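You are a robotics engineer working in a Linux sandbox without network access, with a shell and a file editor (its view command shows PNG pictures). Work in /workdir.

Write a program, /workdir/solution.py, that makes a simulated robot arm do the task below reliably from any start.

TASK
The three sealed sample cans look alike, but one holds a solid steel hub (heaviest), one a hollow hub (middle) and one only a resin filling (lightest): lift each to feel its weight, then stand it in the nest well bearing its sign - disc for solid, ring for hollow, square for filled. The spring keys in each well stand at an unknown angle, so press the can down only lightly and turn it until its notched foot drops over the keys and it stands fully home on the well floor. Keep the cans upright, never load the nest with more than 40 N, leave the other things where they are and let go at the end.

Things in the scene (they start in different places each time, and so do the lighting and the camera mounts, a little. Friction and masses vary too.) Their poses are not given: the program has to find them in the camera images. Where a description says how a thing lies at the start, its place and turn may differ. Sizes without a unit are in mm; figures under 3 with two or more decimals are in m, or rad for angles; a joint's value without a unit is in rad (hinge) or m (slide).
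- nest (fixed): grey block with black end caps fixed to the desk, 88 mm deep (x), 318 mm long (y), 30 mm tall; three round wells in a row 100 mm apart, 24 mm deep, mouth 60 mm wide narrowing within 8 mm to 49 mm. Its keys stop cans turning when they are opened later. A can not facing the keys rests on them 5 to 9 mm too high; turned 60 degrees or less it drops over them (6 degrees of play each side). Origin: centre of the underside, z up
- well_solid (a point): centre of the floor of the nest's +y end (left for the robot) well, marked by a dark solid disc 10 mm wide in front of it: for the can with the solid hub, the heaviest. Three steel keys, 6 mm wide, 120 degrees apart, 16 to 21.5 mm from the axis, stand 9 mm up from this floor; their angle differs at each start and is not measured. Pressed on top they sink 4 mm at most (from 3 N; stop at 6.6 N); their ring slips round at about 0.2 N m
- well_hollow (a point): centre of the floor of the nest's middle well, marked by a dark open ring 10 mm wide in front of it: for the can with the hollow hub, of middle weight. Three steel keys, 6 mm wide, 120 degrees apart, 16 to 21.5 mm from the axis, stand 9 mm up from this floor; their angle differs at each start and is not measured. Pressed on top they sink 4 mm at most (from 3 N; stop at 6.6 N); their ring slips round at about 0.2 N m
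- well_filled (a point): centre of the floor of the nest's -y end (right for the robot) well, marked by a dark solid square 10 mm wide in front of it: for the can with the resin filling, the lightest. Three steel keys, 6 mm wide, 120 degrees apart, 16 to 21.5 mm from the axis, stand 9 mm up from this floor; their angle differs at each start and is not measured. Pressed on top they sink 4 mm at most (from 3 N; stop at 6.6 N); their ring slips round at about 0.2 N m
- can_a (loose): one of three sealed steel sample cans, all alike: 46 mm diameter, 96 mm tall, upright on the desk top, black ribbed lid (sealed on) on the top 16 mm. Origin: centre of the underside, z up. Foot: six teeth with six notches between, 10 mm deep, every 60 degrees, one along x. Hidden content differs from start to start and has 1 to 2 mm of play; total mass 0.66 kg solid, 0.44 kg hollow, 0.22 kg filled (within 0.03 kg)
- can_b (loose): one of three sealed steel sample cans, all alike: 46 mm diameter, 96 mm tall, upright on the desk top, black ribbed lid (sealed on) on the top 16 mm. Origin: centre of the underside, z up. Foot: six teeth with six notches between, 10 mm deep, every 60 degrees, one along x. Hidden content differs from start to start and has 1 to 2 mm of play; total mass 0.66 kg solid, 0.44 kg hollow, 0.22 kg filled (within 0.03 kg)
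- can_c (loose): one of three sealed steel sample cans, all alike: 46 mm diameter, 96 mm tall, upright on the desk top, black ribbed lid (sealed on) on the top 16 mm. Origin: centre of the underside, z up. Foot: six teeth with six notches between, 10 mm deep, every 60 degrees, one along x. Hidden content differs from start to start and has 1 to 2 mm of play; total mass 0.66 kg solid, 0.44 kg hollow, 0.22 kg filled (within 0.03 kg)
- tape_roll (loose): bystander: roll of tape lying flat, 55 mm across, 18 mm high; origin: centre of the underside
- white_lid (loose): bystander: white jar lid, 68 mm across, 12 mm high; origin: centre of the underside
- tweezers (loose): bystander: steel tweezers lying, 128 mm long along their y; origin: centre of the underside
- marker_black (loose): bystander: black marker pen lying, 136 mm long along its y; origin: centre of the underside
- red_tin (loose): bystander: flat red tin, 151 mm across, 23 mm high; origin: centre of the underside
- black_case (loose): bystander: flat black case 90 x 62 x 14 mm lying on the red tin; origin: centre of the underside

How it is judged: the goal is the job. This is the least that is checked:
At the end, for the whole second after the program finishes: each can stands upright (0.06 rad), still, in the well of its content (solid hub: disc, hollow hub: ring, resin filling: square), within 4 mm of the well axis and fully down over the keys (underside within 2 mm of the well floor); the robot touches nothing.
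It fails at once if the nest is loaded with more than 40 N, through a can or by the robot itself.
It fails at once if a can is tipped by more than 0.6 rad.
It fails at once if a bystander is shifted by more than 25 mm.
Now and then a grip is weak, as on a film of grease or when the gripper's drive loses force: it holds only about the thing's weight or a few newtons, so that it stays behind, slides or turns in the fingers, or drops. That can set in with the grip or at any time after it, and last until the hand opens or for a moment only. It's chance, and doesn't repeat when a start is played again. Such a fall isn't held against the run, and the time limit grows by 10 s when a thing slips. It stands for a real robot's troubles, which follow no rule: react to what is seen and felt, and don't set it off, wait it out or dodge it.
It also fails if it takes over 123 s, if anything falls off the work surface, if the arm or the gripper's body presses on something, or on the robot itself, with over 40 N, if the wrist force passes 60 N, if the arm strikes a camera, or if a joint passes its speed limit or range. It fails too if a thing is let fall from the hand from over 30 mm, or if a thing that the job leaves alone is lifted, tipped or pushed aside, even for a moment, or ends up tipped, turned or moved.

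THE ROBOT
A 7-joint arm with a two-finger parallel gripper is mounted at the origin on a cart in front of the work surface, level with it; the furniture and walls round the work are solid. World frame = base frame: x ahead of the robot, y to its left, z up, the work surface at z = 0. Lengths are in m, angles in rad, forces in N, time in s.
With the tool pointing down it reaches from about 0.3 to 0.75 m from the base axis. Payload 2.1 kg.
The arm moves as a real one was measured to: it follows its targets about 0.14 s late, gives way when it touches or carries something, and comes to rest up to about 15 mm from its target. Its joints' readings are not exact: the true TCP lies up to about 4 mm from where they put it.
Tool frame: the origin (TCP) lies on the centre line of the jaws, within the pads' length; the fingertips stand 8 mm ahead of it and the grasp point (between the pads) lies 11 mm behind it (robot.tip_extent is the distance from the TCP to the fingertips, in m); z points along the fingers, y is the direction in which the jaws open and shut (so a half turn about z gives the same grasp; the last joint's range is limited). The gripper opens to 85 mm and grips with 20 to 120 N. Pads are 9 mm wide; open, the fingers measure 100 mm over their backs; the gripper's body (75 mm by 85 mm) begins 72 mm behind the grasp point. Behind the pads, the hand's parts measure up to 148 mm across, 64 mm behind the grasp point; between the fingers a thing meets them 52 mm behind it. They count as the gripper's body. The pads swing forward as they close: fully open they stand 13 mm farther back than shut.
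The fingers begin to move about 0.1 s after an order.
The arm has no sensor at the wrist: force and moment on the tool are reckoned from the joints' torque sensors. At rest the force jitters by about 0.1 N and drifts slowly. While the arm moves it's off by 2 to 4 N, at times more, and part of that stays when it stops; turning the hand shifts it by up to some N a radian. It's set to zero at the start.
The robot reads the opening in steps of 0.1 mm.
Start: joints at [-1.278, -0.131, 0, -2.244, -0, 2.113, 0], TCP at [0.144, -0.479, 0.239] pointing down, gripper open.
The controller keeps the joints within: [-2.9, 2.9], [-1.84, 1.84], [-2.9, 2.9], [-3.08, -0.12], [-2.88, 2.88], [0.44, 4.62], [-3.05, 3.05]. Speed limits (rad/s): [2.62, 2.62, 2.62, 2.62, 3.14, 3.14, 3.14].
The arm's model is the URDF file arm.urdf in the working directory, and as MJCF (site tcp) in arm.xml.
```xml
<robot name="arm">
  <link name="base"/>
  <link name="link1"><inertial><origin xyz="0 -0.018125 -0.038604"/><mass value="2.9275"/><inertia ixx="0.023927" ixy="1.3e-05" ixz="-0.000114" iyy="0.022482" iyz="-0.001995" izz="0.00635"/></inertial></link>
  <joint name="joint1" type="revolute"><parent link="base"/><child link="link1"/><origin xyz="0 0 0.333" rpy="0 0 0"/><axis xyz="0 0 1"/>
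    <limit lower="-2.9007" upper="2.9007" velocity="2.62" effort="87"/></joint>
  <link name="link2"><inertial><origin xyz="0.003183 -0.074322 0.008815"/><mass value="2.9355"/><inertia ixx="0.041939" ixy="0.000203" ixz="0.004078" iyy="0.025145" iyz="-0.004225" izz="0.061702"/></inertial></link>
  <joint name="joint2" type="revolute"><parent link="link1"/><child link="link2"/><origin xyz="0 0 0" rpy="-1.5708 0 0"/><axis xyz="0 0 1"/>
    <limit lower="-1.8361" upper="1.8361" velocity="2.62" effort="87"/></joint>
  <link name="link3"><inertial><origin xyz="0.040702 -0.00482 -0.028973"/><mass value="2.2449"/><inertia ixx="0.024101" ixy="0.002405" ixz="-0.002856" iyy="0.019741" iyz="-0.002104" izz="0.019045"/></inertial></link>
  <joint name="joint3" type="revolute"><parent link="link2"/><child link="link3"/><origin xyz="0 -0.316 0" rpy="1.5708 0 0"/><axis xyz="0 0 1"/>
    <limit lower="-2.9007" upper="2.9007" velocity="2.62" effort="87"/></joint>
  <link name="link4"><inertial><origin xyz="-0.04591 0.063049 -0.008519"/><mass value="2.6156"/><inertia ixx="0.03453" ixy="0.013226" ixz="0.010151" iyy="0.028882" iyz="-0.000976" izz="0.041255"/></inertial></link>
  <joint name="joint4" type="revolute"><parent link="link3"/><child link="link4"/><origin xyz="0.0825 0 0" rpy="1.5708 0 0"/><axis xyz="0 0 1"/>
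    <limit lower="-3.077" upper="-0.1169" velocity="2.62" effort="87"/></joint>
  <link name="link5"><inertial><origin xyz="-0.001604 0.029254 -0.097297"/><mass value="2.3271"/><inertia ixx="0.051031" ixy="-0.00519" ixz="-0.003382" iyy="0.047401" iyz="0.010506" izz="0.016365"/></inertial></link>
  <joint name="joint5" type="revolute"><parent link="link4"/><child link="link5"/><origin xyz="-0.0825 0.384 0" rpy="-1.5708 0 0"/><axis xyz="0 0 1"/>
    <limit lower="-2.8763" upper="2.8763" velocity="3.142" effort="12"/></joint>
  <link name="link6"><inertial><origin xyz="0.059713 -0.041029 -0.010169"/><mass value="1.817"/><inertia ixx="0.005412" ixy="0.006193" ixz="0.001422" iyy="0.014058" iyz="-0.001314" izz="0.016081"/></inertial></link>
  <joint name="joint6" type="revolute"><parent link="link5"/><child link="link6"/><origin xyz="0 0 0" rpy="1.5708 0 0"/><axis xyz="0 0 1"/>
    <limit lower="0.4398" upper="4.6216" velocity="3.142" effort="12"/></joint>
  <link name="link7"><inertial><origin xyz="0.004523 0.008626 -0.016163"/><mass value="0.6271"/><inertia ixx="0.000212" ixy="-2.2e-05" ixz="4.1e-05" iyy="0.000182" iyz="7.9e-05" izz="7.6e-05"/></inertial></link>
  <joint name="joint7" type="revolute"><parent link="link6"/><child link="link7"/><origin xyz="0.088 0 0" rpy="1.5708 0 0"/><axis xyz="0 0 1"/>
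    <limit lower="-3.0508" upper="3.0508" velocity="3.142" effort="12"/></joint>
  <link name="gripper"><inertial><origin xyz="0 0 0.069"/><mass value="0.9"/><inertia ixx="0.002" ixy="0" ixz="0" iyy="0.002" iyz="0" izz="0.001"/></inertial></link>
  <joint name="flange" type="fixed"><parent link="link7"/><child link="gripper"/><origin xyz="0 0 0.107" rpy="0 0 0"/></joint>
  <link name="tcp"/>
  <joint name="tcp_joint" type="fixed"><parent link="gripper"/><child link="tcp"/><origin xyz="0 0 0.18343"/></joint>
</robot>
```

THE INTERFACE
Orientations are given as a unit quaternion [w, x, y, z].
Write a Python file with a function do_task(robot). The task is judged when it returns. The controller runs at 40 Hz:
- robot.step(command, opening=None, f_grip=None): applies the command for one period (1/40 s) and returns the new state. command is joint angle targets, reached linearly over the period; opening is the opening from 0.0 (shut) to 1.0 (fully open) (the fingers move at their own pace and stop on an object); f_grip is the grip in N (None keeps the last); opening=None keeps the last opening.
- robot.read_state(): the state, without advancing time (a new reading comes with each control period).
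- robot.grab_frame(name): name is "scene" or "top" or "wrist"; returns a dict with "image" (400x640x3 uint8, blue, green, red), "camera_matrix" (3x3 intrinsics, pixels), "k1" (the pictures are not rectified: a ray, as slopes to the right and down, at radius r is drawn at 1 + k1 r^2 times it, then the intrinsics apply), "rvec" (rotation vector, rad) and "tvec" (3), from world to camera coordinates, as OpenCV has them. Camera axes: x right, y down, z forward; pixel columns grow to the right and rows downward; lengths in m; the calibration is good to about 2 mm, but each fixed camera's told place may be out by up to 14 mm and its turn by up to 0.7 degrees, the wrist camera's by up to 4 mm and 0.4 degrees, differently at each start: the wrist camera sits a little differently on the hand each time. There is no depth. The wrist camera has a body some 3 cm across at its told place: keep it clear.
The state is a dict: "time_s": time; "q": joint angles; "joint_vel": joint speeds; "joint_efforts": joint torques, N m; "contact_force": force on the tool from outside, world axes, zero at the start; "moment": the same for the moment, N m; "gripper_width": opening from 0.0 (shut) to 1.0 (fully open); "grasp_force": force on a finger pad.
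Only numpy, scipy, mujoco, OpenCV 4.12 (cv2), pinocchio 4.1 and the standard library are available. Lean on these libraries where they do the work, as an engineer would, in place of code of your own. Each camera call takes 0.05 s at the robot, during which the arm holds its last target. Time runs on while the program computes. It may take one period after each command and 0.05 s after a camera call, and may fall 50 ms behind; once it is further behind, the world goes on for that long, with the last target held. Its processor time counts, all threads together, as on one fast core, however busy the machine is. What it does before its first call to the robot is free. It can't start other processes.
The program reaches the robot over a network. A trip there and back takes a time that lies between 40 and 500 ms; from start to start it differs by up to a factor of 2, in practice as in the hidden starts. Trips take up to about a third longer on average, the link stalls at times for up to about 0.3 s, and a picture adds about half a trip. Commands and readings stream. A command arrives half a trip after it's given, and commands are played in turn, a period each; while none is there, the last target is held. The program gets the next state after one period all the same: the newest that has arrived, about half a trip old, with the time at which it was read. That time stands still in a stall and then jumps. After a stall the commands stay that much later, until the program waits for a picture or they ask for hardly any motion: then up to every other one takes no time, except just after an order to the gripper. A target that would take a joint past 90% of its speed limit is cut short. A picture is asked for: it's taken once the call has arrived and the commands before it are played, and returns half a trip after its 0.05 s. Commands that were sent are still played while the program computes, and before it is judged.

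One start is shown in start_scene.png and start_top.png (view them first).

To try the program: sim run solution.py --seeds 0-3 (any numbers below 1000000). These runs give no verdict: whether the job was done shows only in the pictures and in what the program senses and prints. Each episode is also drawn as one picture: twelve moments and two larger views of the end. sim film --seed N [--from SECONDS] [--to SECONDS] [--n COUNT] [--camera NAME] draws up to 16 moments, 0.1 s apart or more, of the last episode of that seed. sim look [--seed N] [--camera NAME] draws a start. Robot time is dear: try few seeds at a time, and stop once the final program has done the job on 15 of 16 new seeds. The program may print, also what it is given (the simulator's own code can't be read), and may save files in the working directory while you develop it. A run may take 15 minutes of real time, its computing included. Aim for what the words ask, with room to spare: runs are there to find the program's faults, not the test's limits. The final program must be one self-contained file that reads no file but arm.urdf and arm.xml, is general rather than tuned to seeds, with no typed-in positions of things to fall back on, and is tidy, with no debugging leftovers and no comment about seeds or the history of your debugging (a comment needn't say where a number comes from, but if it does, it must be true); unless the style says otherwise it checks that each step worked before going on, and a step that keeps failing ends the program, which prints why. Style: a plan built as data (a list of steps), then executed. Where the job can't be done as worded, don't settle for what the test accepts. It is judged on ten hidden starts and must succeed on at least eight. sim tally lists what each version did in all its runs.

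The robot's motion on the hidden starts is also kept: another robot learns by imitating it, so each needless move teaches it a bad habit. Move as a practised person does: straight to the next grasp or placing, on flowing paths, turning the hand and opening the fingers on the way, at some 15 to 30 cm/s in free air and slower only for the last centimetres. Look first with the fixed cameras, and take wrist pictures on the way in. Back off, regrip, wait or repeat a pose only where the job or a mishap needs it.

View /workdir/start_scene.png

View /workdir/start_top.png

```bash
cd /workdir; ls -la; cat arm.xml; sim --help; sim run --help; sim look --help; sim film --help; nproc; python -V
```

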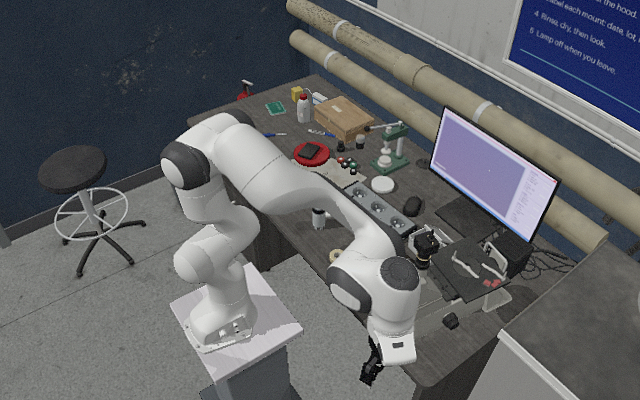

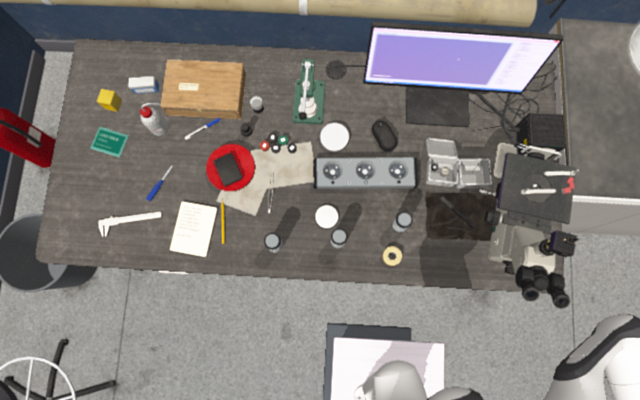

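```text
total 860
drwxr-xr-x  3 agent agent   4096 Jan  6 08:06 .
drwxr-xr-x 23 root  root    4096 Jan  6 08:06 ..
-rw-r--r--  1 agent agent   3549 Jan  1  1970 arm.urdf
-rw-r--r--  1 agent agent   2516 Jan  1  1970 arm.xml
drwxr-xr-x  2 agent agent   4096 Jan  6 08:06 pics
-rw-r--r--  1 agent agent 487373 Jan  1  1970 start_scene.png
-rw-r--r--  1 agent agent 368874 Jan  1  1970 start_top.png
<mujoco model="arm">
  <compiler angle="radian" eulerseq="XYZ"/>
  <worldbody>
    <body name="link1" pos="0 0 0.333" euler="0 0 0">
      <joint name="joint1" axis="0 0 1" range="-2.9007 2.9007" armature="0.22"/>
      <inertial pos="0 -0.018125 -0.038604" mass="2.9275" fullinertia="0.023927 0.022482 0.00635 1.3e-05 -0.000114 -0.001995"/>
      <body name="link2" pos="0 0 0" euler="-1.5708 0 0">
        <joint name="joint2" axis="0 0 1" range="-1.8361 1.8361" armature="0.194"/>
        <inertial pos="0.003183 -0.074322 0.008815" mass="2.9355" fullinertia="0.041939 0.025145 0.061702 0.000203 0.004078 -0.004225"/>
        <body name="link3" pos="0 -0.316 0" euler="1.5708 0 0">
          <joint name="joint3" axis="0 0 1" range="-2.9007 2.9007" armature="0.172"/>
          <inertial pos="0.040702 -0.00482 -0.028973" mass="2.2449" fullinertia="0.024101 0.019741 0.019045 0.002405 -0.002856 -0.002104"/>
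          <body name="link4" pos="0.0825 0 0" euler="1.5708 0 0">
            <joint name="joint4" axis="0 0 1" range="-3.077 -0.1169" armature="0.162"/>
            <inertial pos="-0.04591 0.063049 -0.008519" mass="2.6156" fullinertia="0.03453 0.028882 0.041255 0.013226 0.010151 -0.000976"/>
            <body name="link5" pos="-0.0825 0.384 0" euler="-1.5708 0 0">
              <joint name="joint5" axis="0 0 1" range="-2.8763 2.8763" armature="0.018"/>
              <inertial pos="-0.001604 0.029254 -0.097297" mass="2.3271" fullinertia="0.051031 0.047401 0.016365 -0.00519 -0.003382 0.010506"/>
              <body name="link6" pos="0 0 0" euler="1.5708 0 0">
                <joint name="joint6" axis="0 0 1" range="0.4398 4.6216" armature="0.047"/>
                <inertial pos="0.059713 -0.041029 -0.010169" mass="1.817" fullinertia="0.005412 0.014058 0.016081 0.006193 0.001422 -0.001314"/>
                <body name="link7" pos="0.088 0 0" euler="1.5708 0 0">
                  <joint name="joint7" axis="0 0 1" range="-3.0508 3.0508" armature="0.038"/>
                  <inertial pos="0.004523 0.008626 -0.016163" mass="0.6271" fullinertia="0.000212 0.000182 7.6e-05 -2.2e-05 4.1e-05 7.9e-05"/>
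                  <body name="gripper" pos="0 0 0.107" euler="0 0 0">
                    <inertial pos="0 0 0.069" mass="0.9" diaginertia="0.002 0.002 0.001"/>
                    <site name="tcp" pos="0 0 0.18343"/>
                  </body>
                </body>
              </body>
            </body>
          </body>
        </body>
      </body>
    </body>
  </worldbody>
</mujoco>usage: sim [-h] {run,look,film,tally} ...

positional arguments:
  {run,look,film,tally}

options:
  -h, --help            show this help message and exit
usage: sim run [-h] [--seeds SEEDS] [--film] program

positional arguments:
  program

options:
  -h, --help     show this help message and exit
  --seeds SEEDS
  --film
usage: sim look [-h] [--seed SEED] [--camera CAMERA]

options:
  -h, --help       show this help message and exit
  --seed SEED
  --camera CAMERA
usage: sim film [-h] [--seed SEED] [--from START] [--to STOP] [--n N]
                [--camera CAMERA]

options:
  -h, --help       show this help message and exit
  --seed SEED
  --from START
  --to STOP
  --n N
  --camera CAMERA
4
Python 3.13.15
```

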